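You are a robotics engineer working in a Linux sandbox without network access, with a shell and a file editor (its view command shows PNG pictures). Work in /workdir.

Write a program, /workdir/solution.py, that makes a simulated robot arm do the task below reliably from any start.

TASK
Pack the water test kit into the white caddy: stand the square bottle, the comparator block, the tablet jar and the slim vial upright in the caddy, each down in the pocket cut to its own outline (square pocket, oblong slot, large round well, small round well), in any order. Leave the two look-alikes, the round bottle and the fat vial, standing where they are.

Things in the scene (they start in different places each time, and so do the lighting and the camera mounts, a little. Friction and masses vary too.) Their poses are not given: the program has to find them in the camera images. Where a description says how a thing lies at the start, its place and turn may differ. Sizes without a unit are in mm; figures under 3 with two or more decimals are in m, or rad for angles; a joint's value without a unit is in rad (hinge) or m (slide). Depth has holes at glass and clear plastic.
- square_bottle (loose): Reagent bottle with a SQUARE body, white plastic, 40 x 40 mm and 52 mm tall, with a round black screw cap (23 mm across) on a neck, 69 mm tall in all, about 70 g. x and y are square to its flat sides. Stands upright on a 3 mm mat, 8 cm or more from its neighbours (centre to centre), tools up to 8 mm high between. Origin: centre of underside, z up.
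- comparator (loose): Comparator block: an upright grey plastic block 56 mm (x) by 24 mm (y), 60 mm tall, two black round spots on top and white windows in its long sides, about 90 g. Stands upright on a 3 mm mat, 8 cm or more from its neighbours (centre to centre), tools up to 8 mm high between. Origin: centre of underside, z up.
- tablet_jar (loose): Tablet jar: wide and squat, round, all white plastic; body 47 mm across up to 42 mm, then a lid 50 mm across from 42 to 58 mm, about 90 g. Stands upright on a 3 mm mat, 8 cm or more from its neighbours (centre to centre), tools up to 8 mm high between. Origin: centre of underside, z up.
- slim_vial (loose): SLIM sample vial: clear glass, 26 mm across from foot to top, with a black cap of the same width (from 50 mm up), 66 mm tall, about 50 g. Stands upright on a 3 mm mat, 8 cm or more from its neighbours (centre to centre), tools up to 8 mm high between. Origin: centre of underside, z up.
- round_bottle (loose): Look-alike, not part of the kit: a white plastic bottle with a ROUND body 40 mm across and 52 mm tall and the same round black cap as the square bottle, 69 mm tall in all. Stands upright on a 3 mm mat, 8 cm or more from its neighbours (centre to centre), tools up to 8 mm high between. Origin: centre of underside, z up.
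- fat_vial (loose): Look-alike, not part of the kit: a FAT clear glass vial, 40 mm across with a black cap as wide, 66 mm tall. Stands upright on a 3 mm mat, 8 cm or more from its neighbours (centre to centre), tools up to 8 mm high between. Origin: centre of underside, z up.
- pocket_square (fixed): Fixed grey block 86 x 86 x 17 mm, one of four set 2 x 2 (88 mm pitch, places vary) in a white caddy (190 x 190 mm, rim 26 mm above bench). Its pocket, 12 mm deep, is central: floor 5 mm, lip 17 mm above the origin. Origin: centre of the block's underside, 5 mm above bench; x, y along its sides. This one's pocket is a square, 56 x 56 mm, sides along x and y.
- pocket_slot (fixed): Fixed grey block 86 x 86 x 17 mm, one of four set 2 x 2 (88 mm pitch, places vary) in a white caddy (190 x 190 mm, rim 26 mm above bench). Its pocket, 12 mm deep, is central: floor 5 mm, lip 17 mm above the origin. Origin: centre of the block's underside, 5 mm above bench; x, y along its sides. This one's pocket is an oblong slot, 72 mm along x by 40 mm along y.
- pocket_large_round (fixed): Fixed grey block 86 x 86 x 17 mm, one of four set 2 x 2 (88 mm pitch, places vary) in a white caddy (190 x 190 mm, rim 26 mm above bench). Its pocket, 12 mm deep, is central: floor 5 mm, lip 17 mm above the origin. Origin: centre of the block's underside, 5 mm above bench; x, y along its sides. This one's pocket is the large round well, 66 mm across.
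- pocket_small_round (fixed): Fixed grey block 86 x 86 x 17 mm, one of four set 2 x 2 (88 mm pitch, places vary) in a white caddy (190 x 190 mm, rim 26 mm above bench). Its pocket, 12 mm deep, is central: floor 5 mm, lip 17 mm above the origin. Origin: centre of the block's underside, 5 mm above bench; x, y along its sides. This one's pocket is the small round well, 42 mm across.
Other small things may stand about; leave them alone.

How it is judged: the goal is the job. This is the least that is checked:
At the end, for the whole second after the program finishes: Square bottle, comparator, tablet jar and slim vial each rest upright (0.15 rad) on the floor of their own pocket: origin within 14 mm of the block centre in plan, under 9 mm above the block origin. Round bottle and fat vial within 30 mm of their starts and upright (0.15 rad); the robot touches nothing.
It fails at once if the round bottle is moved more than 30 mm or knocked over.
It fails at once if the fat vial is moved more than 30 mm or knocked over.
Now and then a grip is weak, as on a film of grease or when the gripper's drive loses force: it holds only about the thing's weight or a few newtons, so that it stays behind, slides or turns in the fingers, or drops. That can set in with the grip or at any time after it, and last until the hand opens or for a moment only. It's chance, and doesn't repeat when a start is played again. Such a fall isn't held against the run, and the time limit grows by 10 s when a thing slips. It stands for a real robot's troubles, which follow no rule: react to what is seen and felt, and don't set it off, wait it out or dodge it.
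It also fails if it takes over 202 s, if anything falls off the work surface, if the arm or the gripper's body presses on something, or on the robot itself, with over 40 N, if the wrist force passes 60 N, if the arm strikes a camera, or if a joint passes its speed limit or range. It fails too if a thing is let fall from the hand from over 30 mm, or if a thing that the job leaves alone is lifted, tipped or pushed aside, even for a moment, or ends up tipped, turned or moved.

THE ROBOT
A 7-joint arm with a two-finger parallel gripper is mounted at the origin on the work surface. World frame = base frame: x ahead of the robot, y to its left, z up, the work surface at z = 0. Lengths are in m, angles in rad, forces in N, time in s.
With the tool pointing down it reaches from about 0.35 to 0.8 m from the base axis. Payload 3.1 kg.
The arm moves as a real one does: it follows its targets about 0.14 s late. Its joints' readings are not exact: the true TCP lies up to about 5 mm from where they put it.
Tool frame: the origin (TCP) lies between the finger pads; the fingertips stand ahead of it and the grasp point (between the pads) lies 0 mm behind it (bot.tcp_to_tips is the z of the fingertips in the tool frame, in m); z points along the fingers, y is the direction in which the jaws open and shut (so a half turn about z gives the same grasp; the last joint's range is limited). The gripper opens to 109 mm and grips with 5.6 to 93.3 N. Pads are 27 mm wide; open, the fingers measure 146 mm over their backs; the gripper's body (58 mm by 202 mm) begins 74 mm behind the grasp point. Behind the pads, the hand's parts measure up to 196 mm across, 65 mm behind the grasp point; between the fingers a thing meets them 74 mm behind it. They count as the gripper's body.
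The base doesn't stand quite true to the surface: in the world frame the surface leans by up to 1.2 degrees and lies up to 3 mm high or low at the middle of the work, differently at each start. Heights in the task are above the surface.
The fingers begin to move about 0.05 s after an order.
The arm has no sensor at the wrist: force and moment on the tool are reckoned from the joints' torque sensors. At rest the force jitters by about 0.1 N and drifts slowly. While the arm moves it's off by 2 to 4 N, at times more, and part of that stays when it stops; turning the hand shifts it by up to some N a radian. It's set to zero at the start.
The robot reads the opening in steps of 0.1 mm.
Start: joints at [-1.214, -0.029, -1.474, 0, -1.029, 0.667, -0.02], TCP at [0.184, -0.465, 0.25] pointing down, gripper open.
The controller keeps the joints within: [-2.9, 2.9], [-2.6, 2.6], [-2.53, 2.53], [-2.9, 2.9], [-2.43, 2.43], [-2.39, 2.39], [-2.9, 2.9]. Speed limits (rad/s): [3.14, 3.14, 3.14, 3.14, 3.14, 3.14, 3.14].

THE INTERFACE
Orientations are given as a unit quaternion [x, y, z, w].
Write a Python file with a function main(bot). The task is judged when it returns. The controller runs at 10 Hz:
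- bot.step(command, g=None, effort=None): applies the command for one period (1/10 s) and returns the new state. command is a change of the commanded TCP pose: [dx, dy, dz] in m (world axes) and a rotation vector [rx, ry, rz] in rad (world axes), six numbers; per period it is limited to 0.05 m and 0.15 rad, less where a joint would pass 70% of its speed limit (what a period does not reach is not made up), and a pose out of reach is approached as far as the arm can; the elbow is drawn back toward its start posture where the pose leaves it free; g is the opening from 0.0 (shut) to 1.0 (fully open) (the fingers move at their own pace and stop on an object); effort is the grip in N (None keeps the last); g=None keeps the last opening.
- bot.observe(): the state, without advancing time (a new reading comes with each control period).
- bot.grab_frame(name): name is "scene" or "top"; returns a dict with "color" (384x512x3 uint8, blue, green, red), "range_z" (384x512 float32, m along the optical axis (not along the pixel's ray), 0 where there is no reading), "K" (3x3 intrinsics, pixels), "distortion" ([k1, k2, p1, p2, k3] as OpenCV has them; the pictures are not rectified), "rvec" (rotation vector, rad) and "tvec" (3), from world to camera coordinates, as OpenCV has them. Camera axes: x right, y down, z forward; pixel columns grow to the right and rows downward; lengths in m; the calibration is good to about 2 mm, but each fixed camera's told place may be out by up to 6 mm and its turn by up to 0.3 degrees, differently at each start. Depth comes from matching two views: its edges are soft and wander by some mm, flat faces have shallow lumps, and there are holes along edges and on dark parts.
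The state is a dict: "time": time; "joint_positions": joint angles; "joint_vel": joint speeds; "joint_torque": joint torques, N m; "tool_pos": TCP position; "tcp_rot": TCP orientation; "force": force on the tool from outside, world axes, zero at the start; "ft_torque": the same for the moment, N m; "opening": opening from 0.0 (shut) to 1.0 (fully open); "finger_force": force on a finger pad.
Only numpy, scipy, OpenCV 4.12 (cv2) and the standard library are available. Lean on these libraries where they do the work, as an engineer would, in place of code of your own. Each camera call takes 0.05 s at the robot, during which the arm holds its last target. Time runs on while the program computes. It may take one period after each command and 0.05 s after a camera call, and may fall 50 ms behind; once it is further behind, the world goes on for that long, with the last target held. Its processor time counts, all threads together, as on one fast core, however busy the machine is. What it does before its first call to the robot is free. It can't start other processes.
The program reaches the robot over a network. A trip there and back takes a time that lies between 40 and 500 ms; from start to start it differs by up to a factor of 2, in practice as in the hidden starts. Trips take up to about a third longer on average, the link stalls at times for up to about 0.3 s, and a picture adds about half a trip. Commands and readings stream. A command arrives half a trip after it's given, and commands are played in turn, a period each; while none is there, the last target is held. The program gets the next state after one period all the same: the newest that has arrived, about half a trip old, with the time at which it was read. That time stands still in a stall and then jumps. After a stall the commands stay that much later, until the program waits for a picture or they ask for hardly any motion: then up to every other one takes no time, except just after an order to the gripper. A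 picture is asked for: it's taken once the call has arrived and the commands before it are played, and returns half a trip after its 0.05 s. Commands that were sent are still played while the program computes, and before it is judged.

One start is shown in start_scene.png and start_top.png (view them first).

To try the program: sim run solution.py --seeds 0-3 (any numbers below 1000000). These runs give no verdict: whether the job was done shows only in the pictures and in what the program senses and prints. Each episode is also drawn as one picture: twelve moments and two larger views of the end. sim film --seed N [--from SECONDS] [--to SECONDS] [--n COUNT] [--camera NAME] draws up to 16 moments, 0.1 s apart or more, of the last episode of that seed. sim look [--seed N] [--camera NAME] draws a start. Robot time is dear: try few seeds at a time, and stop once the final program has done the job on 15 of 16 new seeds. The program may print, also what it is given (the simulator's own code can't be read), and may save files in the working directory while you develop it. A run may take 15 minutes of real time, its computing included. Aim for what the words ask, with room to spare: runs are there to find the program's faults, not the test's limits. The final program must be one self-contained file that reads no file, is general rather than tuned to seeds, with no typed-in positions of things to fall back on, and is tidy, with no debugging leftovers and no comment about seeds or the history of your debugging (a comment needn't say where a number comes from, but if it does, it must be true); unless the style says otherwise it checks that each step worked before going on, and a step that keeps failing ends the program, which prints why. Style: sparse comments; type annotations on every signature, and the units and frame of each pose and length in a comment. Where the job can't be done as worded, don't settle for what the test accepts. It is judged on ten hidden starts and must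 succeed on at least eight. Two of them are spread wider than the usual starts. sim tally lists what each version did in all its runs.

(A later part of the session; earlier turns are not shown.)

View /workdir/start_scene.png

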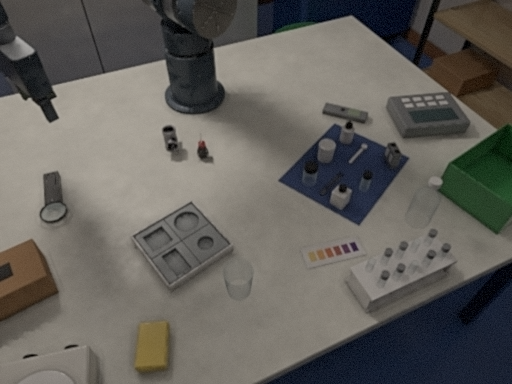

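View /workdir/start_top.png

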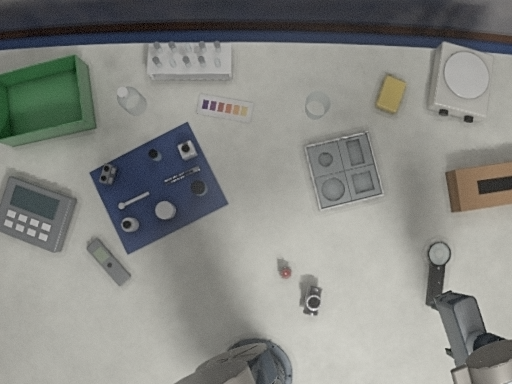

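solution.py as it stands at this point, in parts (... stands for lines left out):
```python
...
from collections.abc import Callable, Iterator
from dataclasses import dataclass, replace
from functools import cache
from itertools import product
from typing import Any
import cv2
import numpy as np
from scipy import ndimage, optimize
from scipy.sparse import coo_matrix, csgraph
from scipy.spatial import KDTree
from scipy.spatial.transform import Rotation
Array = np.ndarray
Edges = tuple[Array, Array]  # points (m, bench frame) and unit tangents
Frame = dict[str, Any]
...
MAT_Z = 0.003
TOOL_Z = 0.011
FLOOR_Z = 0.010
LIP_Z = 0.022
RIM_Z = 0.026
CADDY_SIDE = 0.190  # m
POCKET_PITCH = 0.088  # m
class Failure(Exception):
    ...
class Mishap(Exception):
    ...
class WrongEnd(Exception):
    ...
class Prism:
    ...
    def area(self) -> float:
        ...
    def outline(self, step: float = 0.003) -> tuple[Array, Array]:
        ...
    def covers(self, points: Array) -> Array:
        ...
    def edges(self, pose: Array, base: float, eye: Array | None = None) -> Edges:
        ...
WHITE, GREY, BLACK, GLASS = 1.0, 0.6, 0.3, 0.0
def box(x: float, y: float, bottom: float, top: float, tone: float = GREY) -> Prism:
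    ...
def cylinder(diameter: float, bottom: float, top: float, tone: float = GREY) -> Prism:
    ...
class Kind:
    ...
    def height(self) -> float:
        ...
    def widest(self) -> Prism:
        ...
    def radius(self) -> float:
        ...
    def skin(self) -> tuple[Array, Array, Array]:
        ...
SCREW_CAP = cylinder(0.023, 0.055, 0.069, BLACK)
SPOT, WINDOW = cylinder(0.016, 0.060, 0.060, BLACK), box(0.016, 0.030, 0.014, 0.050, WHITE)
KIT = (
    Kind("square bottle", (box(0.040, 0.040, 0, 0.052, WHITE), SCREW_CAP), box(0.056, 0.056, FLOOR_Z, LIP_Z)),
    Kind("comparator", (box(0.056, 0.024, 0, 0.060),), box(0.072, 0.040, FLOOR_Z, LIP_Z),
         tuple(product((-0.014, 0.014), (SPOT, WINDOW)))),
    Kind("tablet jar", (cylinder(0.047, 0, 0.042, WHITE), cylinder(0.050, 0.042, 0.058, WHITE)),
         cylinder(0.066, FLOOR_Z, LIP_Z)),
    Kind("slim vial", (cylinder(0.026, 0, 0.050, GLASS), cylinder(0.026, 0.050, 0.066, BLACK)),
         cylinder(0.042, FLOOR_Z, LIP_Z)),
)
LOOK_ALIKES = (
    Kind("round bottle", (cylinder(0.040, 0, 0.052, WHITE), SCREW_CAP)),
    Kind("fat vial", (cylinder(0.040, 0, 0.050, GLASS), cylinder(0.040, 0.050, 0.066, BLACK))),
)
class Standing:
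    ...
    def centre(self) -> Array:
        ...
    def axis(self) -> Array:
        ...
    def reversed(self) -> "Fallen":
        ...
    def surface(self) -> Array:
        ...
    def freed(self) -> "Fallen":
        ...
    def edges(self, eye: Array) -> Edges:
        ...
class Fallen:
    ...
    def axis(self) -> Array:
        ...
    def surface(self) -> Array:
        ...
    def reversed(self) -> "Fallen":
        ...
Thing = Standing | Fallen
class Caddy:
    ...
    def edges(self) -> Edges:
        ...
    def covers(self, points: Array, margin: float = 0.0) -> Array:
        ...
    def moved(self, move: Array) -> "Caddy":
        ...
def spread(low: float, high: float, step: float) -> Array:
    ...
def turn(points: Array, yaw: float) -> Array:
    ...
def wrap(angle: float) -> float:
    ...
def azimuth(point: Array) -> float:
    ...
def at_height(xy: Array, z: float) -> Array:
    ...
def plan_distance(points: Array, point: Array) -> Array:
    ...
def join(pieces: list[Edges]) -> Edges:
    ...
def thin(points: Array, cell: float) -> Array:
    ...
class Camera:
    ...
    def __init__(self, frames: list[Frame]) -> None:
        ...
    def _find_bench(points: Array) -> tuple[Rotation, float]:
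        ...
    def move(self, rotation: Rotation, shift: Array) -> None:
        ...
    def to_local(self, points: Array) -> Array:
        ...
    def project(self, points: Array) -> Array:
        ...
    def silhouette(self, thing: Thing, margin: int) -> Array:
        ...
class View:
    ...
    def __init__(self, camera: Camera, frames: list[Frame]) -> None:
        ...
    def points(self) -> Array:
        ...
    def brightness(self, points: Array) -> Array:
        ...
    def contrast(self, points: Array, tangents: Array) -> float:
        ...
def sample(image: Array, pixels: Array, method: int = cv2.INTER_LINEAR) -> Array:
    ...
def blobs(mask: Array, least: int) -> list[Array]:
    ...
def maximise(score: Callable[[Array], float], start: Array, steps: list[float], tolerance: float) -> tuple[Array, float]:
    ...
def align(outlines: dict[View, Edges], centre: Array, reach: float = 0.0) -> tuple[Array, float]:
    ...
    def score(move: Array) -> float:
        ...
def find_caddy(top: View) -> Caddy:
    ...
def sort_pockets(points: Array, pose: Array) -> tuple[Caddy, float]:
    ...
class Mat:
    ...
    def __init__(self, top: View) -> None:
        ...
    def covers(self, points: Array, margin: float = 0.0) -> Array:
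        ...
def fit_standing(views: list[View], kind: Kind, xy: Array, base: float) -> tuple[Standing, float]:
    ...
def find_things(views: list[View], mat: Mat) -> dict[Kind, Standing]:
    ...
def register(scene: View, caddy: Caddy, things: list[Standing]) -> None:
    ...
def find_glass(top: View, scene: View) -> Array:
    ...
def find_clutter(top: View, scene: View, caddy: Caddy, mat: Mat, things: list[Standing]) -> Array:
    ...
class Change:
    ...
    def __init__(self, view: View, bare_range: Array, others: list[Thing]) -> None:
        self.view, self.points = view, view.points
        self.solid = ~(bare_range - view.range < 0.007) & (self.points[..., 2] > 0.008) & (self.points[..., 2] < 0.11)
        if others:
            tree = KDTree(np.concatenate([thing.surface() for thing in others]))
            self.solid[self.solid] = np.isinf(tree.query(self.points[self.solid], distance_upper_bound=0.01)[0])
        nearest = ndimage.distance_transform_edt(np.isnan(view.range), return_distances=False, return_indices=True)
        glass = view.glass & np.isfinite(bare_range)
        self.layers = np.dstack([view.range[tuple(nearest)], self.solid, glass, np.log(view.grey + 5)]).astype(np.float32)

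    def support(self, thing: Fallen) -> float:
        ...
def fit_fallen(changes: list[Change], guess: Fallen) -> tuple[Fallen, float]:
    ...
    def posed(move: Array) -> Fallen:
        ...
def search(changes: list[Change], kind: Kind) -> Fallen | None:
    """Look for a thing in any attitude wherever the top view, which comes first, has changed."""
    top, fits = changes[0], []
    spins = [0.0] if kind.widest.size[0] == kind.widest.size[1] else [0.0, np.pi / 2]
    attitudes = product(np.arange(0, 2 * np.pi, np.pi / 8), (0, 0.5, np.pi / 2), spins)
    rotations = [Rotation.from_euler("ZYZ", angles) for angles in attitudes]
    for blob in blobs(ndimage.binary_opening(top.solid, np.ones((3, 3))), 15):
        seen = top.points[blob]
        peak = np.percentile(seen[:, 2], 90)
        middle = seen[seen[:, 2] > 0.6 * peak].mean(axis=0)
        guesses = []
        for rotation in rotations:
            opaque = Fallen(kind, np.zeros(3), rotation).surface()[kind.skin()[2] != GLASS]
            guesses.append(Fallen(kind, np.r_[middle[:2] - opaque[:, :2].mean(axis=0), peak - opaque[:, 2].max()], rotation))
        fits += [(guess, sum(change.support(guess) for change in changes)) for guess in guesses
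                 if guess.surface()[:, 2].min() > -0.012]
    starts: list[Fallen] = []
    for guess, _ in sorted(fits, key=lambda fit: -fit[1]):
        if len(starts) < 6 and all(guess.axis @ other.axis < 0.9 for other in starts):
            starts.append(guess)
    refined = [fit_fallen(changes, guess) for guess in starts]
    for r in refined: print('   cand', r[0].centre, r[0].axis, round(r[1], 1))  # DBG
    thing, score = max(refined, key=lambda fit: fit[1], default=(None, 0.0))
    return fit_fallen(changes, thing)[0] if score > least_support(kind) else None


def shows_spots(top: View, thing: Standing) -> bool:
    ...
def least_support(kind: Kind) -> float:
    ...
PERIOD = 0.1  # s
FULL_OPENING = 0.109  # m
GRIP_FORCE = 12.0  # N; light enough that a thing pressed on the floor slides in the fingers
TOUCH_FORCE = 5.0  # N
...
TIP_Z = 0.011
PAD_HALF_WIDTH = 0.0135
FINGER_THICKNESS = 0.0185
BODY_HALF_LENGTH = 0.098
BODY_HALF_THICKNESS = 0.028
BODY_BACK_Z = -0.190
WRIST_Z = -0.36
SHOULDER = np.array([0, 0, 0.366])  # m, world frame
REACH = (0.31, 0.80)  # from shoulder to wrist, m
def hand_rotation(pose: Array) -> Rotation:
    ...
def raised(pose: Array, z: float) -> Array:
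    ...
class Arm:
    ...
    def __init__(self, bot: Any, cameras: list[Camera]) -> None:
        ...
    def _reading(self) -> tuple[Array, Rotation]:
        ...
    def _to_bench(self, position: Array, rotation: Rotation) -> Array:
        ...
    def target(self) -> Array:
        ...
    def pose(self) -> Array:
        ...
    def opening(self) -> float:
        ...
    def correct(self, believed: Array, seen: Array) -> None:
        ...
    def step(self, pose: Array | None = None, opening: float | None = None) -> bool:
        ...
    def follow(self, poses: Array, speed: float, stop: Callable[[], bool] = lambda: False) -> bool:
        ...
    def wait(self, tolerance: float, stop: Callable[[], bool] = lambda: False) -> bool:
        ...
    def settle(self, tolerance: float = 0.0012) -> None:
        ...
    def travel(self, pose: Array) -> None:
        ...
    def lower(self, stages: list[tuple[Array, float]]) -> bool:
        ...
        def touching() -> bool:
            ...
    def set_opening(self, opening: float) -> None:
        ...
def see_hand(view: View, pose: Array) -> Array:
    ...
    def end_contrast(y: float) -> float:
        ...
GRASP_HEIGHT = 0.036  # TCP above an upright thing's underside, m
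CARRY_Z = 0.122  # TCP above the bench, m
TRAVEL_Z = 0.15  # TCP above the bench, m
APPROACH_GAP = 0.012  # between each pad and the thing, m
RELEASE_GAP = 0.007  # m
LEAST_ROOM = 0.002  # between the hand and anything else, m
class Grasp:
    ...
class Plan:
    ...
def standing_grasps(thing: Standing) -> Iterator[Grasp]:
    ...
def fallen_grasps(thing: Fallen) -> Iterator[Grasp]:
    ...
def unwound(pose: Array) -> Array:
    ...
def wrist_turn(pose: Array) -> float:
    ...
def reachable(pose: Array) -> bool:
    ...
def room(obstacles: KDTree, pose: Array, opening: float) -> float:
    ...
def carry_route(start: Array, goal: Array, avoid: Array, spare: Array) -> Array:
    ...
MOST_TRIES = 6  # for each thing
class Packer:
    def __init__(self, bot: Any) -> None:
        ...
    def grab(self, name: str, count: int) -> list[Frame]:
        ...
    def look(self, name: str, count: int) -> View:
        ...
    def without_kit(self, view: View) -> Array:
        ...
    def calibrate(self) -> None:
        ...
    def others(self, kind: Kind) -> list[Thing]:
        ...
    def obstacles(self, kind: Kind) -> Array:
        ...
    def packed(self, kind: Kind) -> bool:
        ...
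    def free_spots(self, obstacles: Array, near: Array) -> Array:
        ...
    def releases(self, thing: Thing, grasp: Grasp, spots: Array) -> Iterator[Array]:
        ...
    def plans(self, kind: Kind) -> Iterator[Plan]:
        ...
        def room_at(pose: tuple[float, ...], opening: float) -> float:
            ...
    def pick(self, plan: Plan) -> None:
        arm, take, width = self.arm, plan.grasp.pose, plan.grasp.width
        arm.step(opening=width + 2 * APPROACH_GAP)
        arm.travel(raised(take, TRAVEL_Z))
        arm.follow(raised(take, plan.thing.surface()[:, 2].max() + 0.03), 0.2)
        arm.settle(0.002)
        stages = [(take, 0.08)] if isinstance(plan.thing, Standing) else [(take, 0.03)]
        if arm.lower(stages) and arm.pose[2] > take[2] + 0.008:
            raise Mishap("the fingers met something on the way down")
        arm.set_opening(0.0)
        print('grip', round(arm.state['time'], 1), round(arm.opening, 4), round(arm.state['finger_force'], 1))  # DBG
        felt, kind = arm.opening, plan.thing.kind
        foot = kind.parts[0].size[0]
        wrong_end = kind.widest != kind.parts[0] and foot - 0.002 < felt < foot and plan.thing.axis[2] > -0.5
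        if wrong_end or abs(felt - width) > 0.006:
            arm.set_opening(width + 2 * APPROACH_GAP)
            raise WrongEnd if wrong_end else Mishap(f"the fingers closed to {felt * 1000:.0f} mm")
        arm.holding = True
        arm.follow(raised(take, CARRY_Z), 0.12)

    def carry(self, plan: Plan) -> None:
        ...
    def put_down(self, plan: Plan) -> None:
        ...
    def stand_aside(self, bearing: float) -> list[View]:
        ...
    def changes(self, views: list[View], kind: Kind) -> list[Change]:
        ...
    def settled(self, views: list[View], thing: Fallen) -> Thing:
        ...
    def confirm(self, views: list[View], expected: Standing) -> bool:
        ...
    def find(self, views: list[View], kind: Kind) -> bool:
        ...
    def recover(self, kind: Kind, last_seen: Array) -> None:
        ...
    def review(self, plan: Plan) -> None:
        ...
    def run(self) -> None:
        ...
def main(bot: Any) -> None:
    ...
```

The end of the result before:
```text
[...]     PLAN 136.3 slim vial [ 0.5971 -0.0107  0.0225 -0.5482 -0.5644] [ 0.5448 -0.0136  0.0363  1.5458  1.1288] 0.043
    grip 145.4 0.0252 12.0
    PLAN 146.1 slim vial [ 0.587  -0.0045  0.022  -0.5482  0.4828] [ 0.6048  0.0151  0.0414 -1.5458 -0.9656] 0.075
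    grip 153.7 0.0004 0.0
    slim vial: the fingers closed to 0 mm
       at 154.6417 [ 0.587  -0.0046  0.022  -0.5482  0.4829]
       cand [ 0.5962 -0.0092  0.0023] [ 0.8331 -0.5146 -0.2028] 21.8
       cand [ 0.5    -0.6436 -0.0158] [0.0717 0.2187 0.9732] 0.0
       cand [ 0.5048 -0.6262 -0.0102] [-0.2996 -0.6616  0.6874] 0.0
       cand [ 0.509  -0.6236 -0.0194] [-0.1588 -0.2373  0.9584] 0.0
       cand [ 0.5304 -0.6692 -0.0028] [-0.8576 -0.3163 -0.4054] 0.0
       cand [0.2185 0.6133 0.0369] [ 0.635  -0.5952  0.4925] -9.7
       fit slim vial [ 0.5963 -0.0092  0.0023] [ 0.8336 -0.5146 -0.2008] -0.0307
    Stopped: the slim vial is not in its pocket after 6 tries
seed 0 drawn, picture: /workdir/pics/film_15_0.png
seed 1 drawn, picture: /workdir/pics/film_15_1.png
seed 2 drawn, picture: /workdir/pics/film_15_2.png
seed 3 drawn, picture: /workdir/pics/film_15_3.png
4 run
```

```bash
cd /workdir; python3 - <<'E'
s=open('solution.py').read()
a="wrong_end = kind.widest != kind.parts[0] and foot - 0.002 < felt < foot and"
assert a in s
s=s.replace(a,"wrong_end = foot - 0.002 < felt < foot < kind.widest.size[0] and")
s=s.replace("    for blob in blobs(ndimage.binary_opening(top.solid, np.ones((3, 3))), 15):","    for blob in blobs(ndimage.binary_opening(top.solid, np.ones((3, 3))), 15):")
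s=s.replace("(self.points[..., 2] < 0.11)\n","(self.points[..., 2] < 0.11)\n        self.solid &= np.linalg.norm(self.points[..., :2], axis=-1) > 0.2\n")
open('solution.py','w').write(s)
E
cat > lay.py <<'E'

_run = Packer.run
def run(self):
    self.calibrate(); self.calibrate = lambda: None
    for idx, mode, dyaw in JOBS:
        kind = KIT[idx]; plan = max(self.plans(kind), key=lambda p: p.merit)
        if mode == 'lip':
            plan = replace(plan, leave=plan.leave + np.r_[turn(np.array([dyaw[0], dyaw[1]]), plan.leave[3]), .012, 0, 0])
        else:
            g = plan.grasp
            if mode == 'flat': g = max((replace(x, pose=unwound(x.pose)) for x in standing_grasps(plan.thing) if x.width > .05), key=lambda x: -wrist_turn(x.pose)+50*room(KDTree(self.obstacles(kind)), x.pose, .08))
            opts = []
            for sg in (-1, 1):
                gg = replace(g, pose=np.r_[g.pose[:4], sg * .5], swing=-sg * np.pi / 2); ob = self.obstacles(kind); T = KDTree(ob)
                for lv in self.releases(plan.thing, gg, self.free_spots(ob, plan.thing.centre)):
                    lv = lv + [0, 0, 0, dyaw, 0]; lv[2] = max(lv[2], .024)
                    if reachable(lv) and reachable(gg.pose): opts.append((min(room(T, lv, g.width + .02), room(T, gg.pose, g.width + .024)), gg, lv))
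            r, gg, lv = max(opts, key=lambda o: o[0]); plan = Plan(plan.thing, gg, lv, 0)
            print('LAY', kind.name, r, lv, 'true axis', turn(np.array([np.sign(-gg.swing), 0]), lv[3]))
        self.pick(plan); self.carry(plan); self.put_down(plan); self.recover(kind, plan.leave)
    keep = [KIT[j[0]] for j in JOBS]; packed = self.packed
    self.packed = lambda k: k not in keep or packed(k)
    _run(self)
Packer.run = run
E
mk(){ (cat solution.py; echo "JOBS=$2"; cat lay.py rec.py) > $1.py; }
mk la "[(0,'lay',0.4),(3,'lay',-0.5)]"; mk lb "[(1,'flat',0.3),(2,'lay',-0.3)]"; mk lc "[(2,'lip',(0.016,0)),(3,'lip',(0,0.014)),(1,'lip',(0,0.013))]"
sim run la.py --seeds 4;sim run lb.py --seeds 5;sim run lc.py --seeds 6
```

```text
seed 4: ran (143.49 s, 6.22 s of it while the program computed)
  peaks (forces smoothed over 0.04 s; joint_speed as a share of its limit): {'wrist_N': 26.19, 'joint_speed': 0.51}
  printed:
    log 546570491
    hand [ 0.0012 -0.0032  0.0056]
    hand [ 0.0005 -0.0013  0.004 ]
    LAY square bottle 0.02312319501266026 [ 0.6631  0.0498  0.024  -1.0958  1.0708] true axis [-0.4573  0.8893]
    grip 17.8 0.0398 12.0
    touch 26.4 True -0.0027 0.0398
       cand [0.6655 0.0467 0.0173] [-0.4285  0.9035  0.002 ] 146.3
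       cand [0.6717 0.0326 0.016 ] [ 0.4003 -0.9082 -0.1218] 87.3
       cand [0.6655 0.0467 0.0175] [-0.4321  0.9018 -0.001 ] 146.3
       cand [0.6653 0.0469 0.0173] [-0.4235  0.9059  0.0022] 146.5
       cand [0.6719 0.0346 0.0164] [ 0.5087 -0.8468 -0.1552] 89.4
       cand [0.6702 0.0356 0.0165] [ 0.8919  0.2752 -0.3588] 54.7
       fit square bottle [0.6653 0.0469 0.0173] [-0.4235  0.9059  0.0022] -0.0172
    LAY slim vial 0.000675428551411393 [ 0.3679 -0.3604  0.024   0.2958 -1.0708] true axis [0.9566 0.2915]
    grip 40.0 0.0256 12.0
    touch 48.5 False -0.0049 0.0256
       cand [ 0.361  -0.3612  0.0094] [ 0.961   0.2691 -0.0633] 98.3
       cand [ 0.9075  0.326  -0.0186] [-0.0508 -0.4038  0.9134] 0.0
       cand [ 0.9068  0.3131 -0.0122] [-0.2775 -0.2755  0.9204] 0.0
       cand [ 0.3611 -0.3612  0.0091] [ 0.964   0.2594 -0.0583] 98.4
       cand [ 0.3603 -0.3614  0.0115] [ 0.9578  0.2419 -0.1551] 97.1
       cand [ 0.9034  0.3163 -0.0002] [-0.1046 -0.5146  0.851 ] 0.0
       fit slim vial [ 0.3611 -0.3612  0.009 ] [ 0.9642  0.2583 -0.0603] -0.024
    PLAN 53.5 square bottle [ 0.6634  0.051   0.0233 -1.1336  0.7843] [ 0.6598  0.0829  0.039  -1.4458 -0.7843] 0.081
    grip 65.1 0.04 11.9
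    touch 73.7 True 0.002 0.0398
       cand [0.6583 0.0896 0.0303] [-0.0013 -0.0887  0.9961] 62.1
       cand [0.6586 0.0897 0.0303] [-0.0153 -0.0939  0.9955] 62.0
       cand [0.658  0.0897 0.0301] [ 0.0058 -0.0879  0.9961] 61.9
       cand [0.6583 0.0895 0.0303] [-0.0063 -0.0798  0.9968] 61.8
       cand [0.6584 0.0897 0.0313] [ 0.0055 -0.0841  0.9964] 61.4
       cand [0.659  0.0873 0.0291] [-0.056   0.0869  0.9946] 53.4
       fit square bottle [0.6583 0.0896 0.0303] [-0.0013 -0.0887  0.9961] -0.0042
    PLAN 77.7 square bottle [0.6583 0.0879 0.036  0.0677 0.    ] [ 0.5479  0.2237  0.046  -0.3296  0.    ] 0.084
    grip 85.8 0.0404 11.8
    touch 93.1 True -0.0001 0.0401
       fit square bottle [0.5482 0.2261 0.0391] [-0.0183  0.0005  0.9998] 0.0046
       support 0.065 [ 0.0002 -0.0003  0.0113]
    PLAN 96.5 slim vial [ 0.3669 -0.3597  0.0224  0.2618 -0.5437] [ 0.3855 -0.3415  0.0382 -2.2958  1.0874] 0.078
    grip 104.3 0.0249 12.0
    touch 115.5 False -0.005 0.0249
       cand [ 0.3747 -0.3511  0.0295] [-0.0456  0.0052  0.9989] 47.8
       cand [ 0.3744 -0.3507  0.0291] [-0.0587  0.0226  0.998 ] 48.0
       cand [ 0.4    -0.3497  0.0457] [-0.9945 -0.036   0.0984] 18.2
       cand [ 0.3742 -0.3507  0.0296] [-0.0528  0.0205  0.9984] 47.8
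       cand [ 0.3747 -0.3512  0.0296] [-0.0316  0.0113  0.9994] 47.7
       cand [ 0.3745 -0.351   0.0294] [-0.0401  0.0068  0.9992] 47.9
       fit slim vial [ 0.3745 -0.3508  0.0294] [-0.0543  0.0243  0.9982] -0.0036
    PLAN 121.4 slim vial [ 0.3749 -0.35    0.036   0.3495  0.    ] [0.4361 0.1689 0.046  0.4558 0.    ] 0.084
    grip 128.7 0.0256 12.0
    touch 137.4 True 0.0012 0.0256
       fit slim vial [0.439  0.1704 0.039 ] [-0.0362  0.0037  0.9993] 0.006
       support 0.089 [ 0.0044  0.0016 -1.2764]
    All four things were seen standing in their pockets.
seed 4 drawn, picture: /workdir/pics/film_16_4.png
1 run
seed 5: ran (207.73 s, 7.51 s of it while the program computed)
  peaks (forces smoothed over 0.04 s; joint_speed as a share of its limit): {'wrist_N': 22.93, 'joint_speed': 0.63}
  printed:
    log 632699406
    hand [ 0.0004 -0.0017  0.0084]
    hand [-0.0046  0.0018  0.008 ]
    LAY comparator 0.0010834007819074947 [ 0.6048 -0.0151  0.024  -1.2958 -1.0708] true axis [ 0.2715 -0.9624]
    grip 17.5 0.0557 12.0
    touch 32.9 False -0.0048 0.0557
       cand [ 0.5992 -0.0025  0.0106] [-0.2854  0.957  -0.052 ] 203.3
       cand [ 0.6002 -0.0021  0.0108] [ 0.2936 -0.9538  0.0641] 201.7
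       cand [ 0.5989 -0.0032  0.0106] [ 0.9533  0.3018 -0.012 ] 155.9
       cand [ 0.5989 -0.0036  0.0107] [-0.9578 -0.2873 -0.0066] 157.1
       cand [ 0.5993 -0.0026  0.0106] [-0.288   0.9559 -0.0575] 203.5
       cand [ 0.6    -0.0024  0.0107] [ 0.3018 -0.9512  0.0638] 201.8
       fit comparator [ 0.5993 -0.0026  0.0106] [-0.288   0.9559 -0.0575] -0.0194
    LAY tablet jar 0.02627914452697719 [ 0.2917 -0.3492  0.025  -2.7458  1.0708] true axis [0.9227 0.3855]
    grip 47.5 0.0493 12.0
    touch 57.5 False -0.005 0.0493
       cand [ 0.2834 -0.3542  0.0196] [0.904  0.4116 0.1151] 181.6
       cand [ 0.2838 -0.3542  0.0196] [-0.8891 -0.4166 -0.1896] 184.0
       cand [ 0.2833 -0.3543  0.0196] [0.8988 0.4246 0.1092] 181.2
       cand [ 0.2839 -0.354   0.0197] [-0.8894 -0.4184 -0.184 ] 183.7
       cand [ 0.2835 -0.354   0.0196] [0.8971 0.4275 0.1115] 181.1
       cand [ 0.2837 -0.3542  0.0198] [-0.8804 -0.4315 -0.1968] 184.5
       fit tablet jar [ 0.2836 -0.3542  0.0198] [-0.8787 -0.433  -0.2012] -0.0092
    PLAN 65.7 comparator [ 0.5967  0.006   0.0224 -1.2786  0.5428] [ 0.6048 -0.0151  0.0383 -1.5958 -1.0856] 0.072
    grip 76.0 0.0557 12.0
    touch 84.7 True -0.0004 0.0557
       cand [0.601  0.0036 0.0279] [-0.998   0.0595 -0.0214] 88.2
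       cand [0.6017 0.0035 0.0279] [ 0.9979 -0.0646  0.0016] 84.2
       cand [0.6019 0.0035 0.0259] [ 0.064  -0.0391  0.9972] 73.9
       cand [0.6003 0.0036 0.0264] [-0.9933  0.0695 -0.0919] 84.7
       cand [0.602  0.0036 0.0255] [ 0.1415 -0.0803  0.9867] 71.0
       cand [0.6013 0.0035 0.028 ] [ 0.9973 -0.0716  0.0153] 83.9
       fit comparator [0.6012 0.0036 0.028 ] [-0.9977  0.0583 -0.0351] -0.002
    PLAN 90.6 comparator [ 0.5922  0.0041  0.0277 -0.0562  0.5353] [ 0.6048 -0.0151  0.039  -1.5958 -1.0706] 0.081
    grip 99.3 0.0239 12.0
    touch 108.9 True -0.0009 0.0239
       cand [ 0.6008 -0.01    0.0249] [ 0.012   0.9995 -0.029 ] 110.2
       cand [ 0.6009 -0.0099  0.0248] [-0.0063 -0.9996  0.0271] 109.0
       cand [ 0.6008 -0.0115  0.0231] [0.07   0.052  0.9962] 82.1
       cand [ 0.6008 -0.0115  0.0235] [0.0464 0.0914 0.9947] 81.9
       cand [ 0.6007 -0.0116  0.0234] [0.0481 0.08   0.9956] 81.9
       cand [ 0.6007 -0.0101  0.025 ] [ 0.0211  0.9993 -0.0313] 110.2
       fit comparator [ 0.6008 -0.0102  0.025 ] [ 0.0231  0.999  -0.0372] -0.005
    PLAN 114.8 comparator [ 0.601  -0.0012  0.0247  1.5453 -0.536 ] [ 0.6048 -0.0151  0.039   1.5458  1.072 ] 0.083
    grip 123.8 0.024 11.9
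    touch 132.2 True -0.0004 0.0239
       cand [ 0.6014 -0.011   0.0277] [ 0.0222 -0.0232  0.9995] 89.8
       cand [ 0.6012 -0.0095  0.029 ] [0.0492 0.9986 0.0186] 67.8
       cand [ 0.6014 -0.0091  0.0292] [-0.0234 -0.9996 -0.0172] 66.7
       cand [ 0.6016 -0.0111  0.0282] [ 0.0189 -0.0184  0.9997] 89.8
       cand [ 0.6011 -0.0094  0.0287] [-0.0422 -0.9991  0.0051] 66.5
       cand [ 0.6014 -0.0091  0.0289] [0.0368 0.999  0.0256] 68.0
       fit comparator [ 0.6016 -0.0108  0.0278] [ 0.0119 -0.0297  0.9995] -0.0022
    PLAN 136.5 comparator [ 0.6024 -0.0125  0.036  -1.5918  0.    ] [ 0.5038 -0.2771  0.046  -0.4578  0.    ] 0.082
    grip 144.4 0.0239 12.0
    touch 152.2 True -0.0006 0.0239
       fit comparator [ 0.5045 -0.2791  0.0368] [-0.0119 -0.0143  0.9998] 0.0068
       support 0.108 [ 0.0014 -0.0018 -0.0082]
    PLAN 155.5 tablet jar [ 0.2748 -0.3585  0.0178  0.4578  0.    ] [ 0.2738 -0.3634  0.0249  0.6458 -0.2026] 0.003
    grip 163.5 0.0466 12.0
    PLAN 164.1 tablet jar [ 0.2924 -0.3499  0.0218  0.4578 -0.4561] [ 0.4108 -0.4023  0.039  -2.3458  0.9121] 0.077
    grip 171.4 0.0495 12.0
    touch 182.2 True -0.0045 0.0495
       cand [ 0.4092 -0.4049  0.0278] [-0.0667 -0.0581  0.9961] 150.4
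       cand [ 0.4091 -0.4122  0.0341] [0.1896 0.9808 0.0456] 97.2
       cand [ 0.4091 -0.4058  0.0346] [-0.0942 -0.9836  0.154 ] 87.4
       cand [ 0.4037 -0.407   0.0352] [ 0.991   0.1299 -0.0331] 100.3
       cand [ 0.4043 -0.4068  0.0362] [-0.9923 -0.1181  0.0365] 97.7
       cand [ 0.4076 -0.412   0.0336] [0.2364 0.9704 0.0488] 97.0
       fit tablet jar [ 0.4093 -0.4051  0.0277] [-0.0853 -0.0492  0.9951] -0.0013
    PLAN 188.1 tablet jar [ 0.4106 -0.4036  0.036  -0.6292  0.    ] [ 0.4249 -0.2382  0.046  -0.7196  0.    ] 0.083
    grip 194.9 0.0495 12.0
    touch 201.8 True -0.0008 0.0493
       fit tablet jar [ 0.4254 -0.2413  0.0372] [-0.0662 -0.0062  0.9978] 0.0082
       support 0.135 [ 0.001  -0.0018 -1.0187]
    All four things were seen standing in their pockets.
seed 5 drawn, picture: /workdir/pics/film_17_5.png
1 run
seed 6: ran (141.68 s, 6.74 s of it while the program computed)
  peaks (forces smoothed over 0.04 s; joint_speed as a share of its limit): {'wrist_N': 23.69, 'joint_speed': 0.45}
  printed:
    log 763738486
    hand [-0.0034 -0.0043  0.005 ]
    hand [-0.003  -0.0027  0.006 ]
    grip 16.7 0.0493 12.0
    touch 24.4 True -0.0004 0.0493
       cand [0.6786 0.1607 0.0366] [-0.7618 -0.5373  0.3619] 174.5
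       cand [0.6779 0.1609 0.0368] [ 0.7361  0.5524 -0.3911] 172.2
       cand [0.6703 0.1578 0.0342] [ 0.5389 -0.1124  0.8348] 94.4
       cand [0.6786 0.1606 0.0362] [-0.7584 -0.5478  0.3531] 173.9
       cand [0.6785 0.1605 0.0363] [-0.7573 -0.5461  0.3582] 174.3
       cand [0.6699 0.1586 0.0346] [ 0.4858 -0.0339  0.8734] 94.4
       fit tablet jar [0.6786 0.1606 0.0364] [-0.7599 -0.5364  0.367 ] 0.0074
    grip 36.9 0.0256 12.0
    touch 46.1 True -0.0007 0.0256
       cand [0.6908 0.081  0.0298] [ 0.8875 -0.3753  0.2673] 97.3
       cand [0.6893 0.0807 0.0317] [ 0.9173 -0.3576  0.1753] 94.6
       cand [0.7031 0.5631 0.0093] [-0.2541 -0.6233  0.7395] -0.2
       cand [0.6913 0.0806 0.0297] [ 0.8801 -0.3786  0.2867] 97.3
       cand [0.6993 0.555  0.0068] [-0.198  -0.3916  0.8986] -0.7
       cand [0.705  0.56   0.0049] [-0.3485 -0.3462  0.871 ] 0.7
       fit slim vial [0.691  0.0808 0.0294] [ 0.8795 -0.3784  0.2887] -0.0036
       cand [0.6794 0.1625 0.0365] [-0.769  -0.5139  0.3802] 187.3
       cand [0.6787 0.1624 0.0364] [ 0.7579  0.4908 -0.4297] 186.7
       cand [0.6704 0.161  0.0339] [ 0.5842 -0.1823  0.7909] 101.6
       cand [0.6793 0.1623 0.0362] [-0.7724 -0.5077  0.3817] 187.5
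       cand [0.6795 0.1624 0.0361] [-0.7718 -0.5118  0.3772] 187.7
       cand [0.6707 0.1605 0.034 ] [ 0.5849 -0.1961  0.787 ] 100.8
       fit tablet jar [0.6794 0.1624 0.0363] [-0.7715 -0.5112  0.3787] 0.0073
    grip 57.7 0.0239 11.9
    touch 67.5 True -0.0005 0.0239
       cand [0.6086 0.1673 0.0312] [ 0.2232  0.9747 -0.008 ] 185.2
       cand [0.6088 0.1664 0.031 ] [-0.2494 -0.968   0.0276] 178.3
       cand [0.6074 0.1663 0.0315] [-0.9734  0.2181 -0.0697] 154.3
       cand [0.6069 0.1667 0.0316] [ 0.9847 -0.1645  0.0581] 152.4
       cand [0.6091 0.1673 0.0319] [ 0.2324  0.9726 -0.0013] 184.2
       cand [0.6095 0.1669 0.0318] [-0.2306 -0.9728 -0.0225] 179.9
       fit comparator [0.6089 0.167  0.0314] [ 0.2289  0.9734 -0.0074] 0.0014
       cand [0.6792 0.1604 0.0372] [-0.7529 -0.5543  0.3548] 179.4
       cand [0.679  0.1604 0.0372] [ 0.7476  0.5316 -0.3982] 176.6
       cand [0.6713 0.1589 0.0347] [ 0.4845 -0.0442  0.8737] 81.9
       cand [0.6716 0.1581 0.0339] [0.3463 0.1379 0.928 ] 83.9
       cand [0.6793 0.1604 0.0372] [-0.7558 -0.5558  0.3462] 180.1
       cand [0.6793 0.1604 0.0373] [-0.7533 -0.5561  0.351 ] 180.1
       fit tablet jar [0.6793 0.1604 0.0372] [-0.7558 -0.5558  0.3462] 0.0082
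    PLAN 71.9 slim vial [ 0.6963  0.0785  0.0411 -0.4063  0.    ] [ 0.458   0.2355  0.0226 -1.0958 -0.2929] -0.027
    grip 81.4 0.0255 12.0
    touch 90.2 True -0.0037 0.0255
       cand [0.4548 0.2454 0.0103] [ 0.4387 -0.8915 -0.1134] 90.9
       cand [0.4544 0.2453 0.0098] [ 0.4474 -0.889  -0.0977] 90.4
       cand [ 0.8822 -0.6931  0.0408] [0.271  0.3322 0.9035] -17.1
       cand [0.6877 0.6098 0.0251] [-0.174  -0.5363  0.8259] -21.0
       cand [0.4545 0.2458 0.0113] [ 0.4247 -0.8883 -0.175 ] 91.0
       cand [ 0.7107  0.5955 -0.0508] [ 0.2499 -0.8066  0.5357] 0.0
       fit slim vial [0.4547 0.2458 0.0114] [ 0.4291 -0.8873 -0.169 ] -0.0216
    PLAN 93.8 slim vial [0.4572 0.2405 0.0226 2.0212 0.5802] [ 0.458   0.2355  0.0369  2.0458 -1.1604] 0.083
    grip 104.4 0.0252 12.0
    touch 113.7 True -0.0037 0.0252
       cand [0.4665 0.2194 0.0261] [-0.0057 -0.0124  0.9999] 35.4
       cand [0.4727 0.2134 0.0265] [-0.3758  0.338   0.8629] 27.1
       cand [0.4847 0.2041 0.0463] [-0.8007  0.5908 -0.0989] 19.2
       cand [0.4654 0.2199 0.0277] [-0.0349 -0.0022  0.9994] 35.4
       cand [0.4653 0.2192 0.0273] [-0.0543 -0.0238  0.9982] 34.6
       cand [0.4656 0.2195 0.0273] [-0.0656 -0.005   0.9978] 35.2
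       fit slim vial [0.4667 0.2193 0.0262] [-0.0039 -0.0121  0.9999] -0.0068
    PLAN 119.7 slim vial [0.4684 0.2181 0.036  1.4423 0.    ] [0.6782 0.0858 0.046  1.406  0.    ] 0.084
    grip 126.9 0.0256 12.0
    touch 134.6 True -0.0 0.0256
       fit slim vial [0.6802 0.0861 0.0381] [-0.02    0.0499  0.9986] 0.0051
       support 0.124 [ 0.0018 -0.0014 -1.4247]
    Stopped: no safe grasp for the comparator or the tablet jar
seed 6 drawn, picture: /workdir/pics/film_18_6.png
1 run
```

View /workdir/pics/film_18_6.png

View /workdir/pics/film_17_5.png

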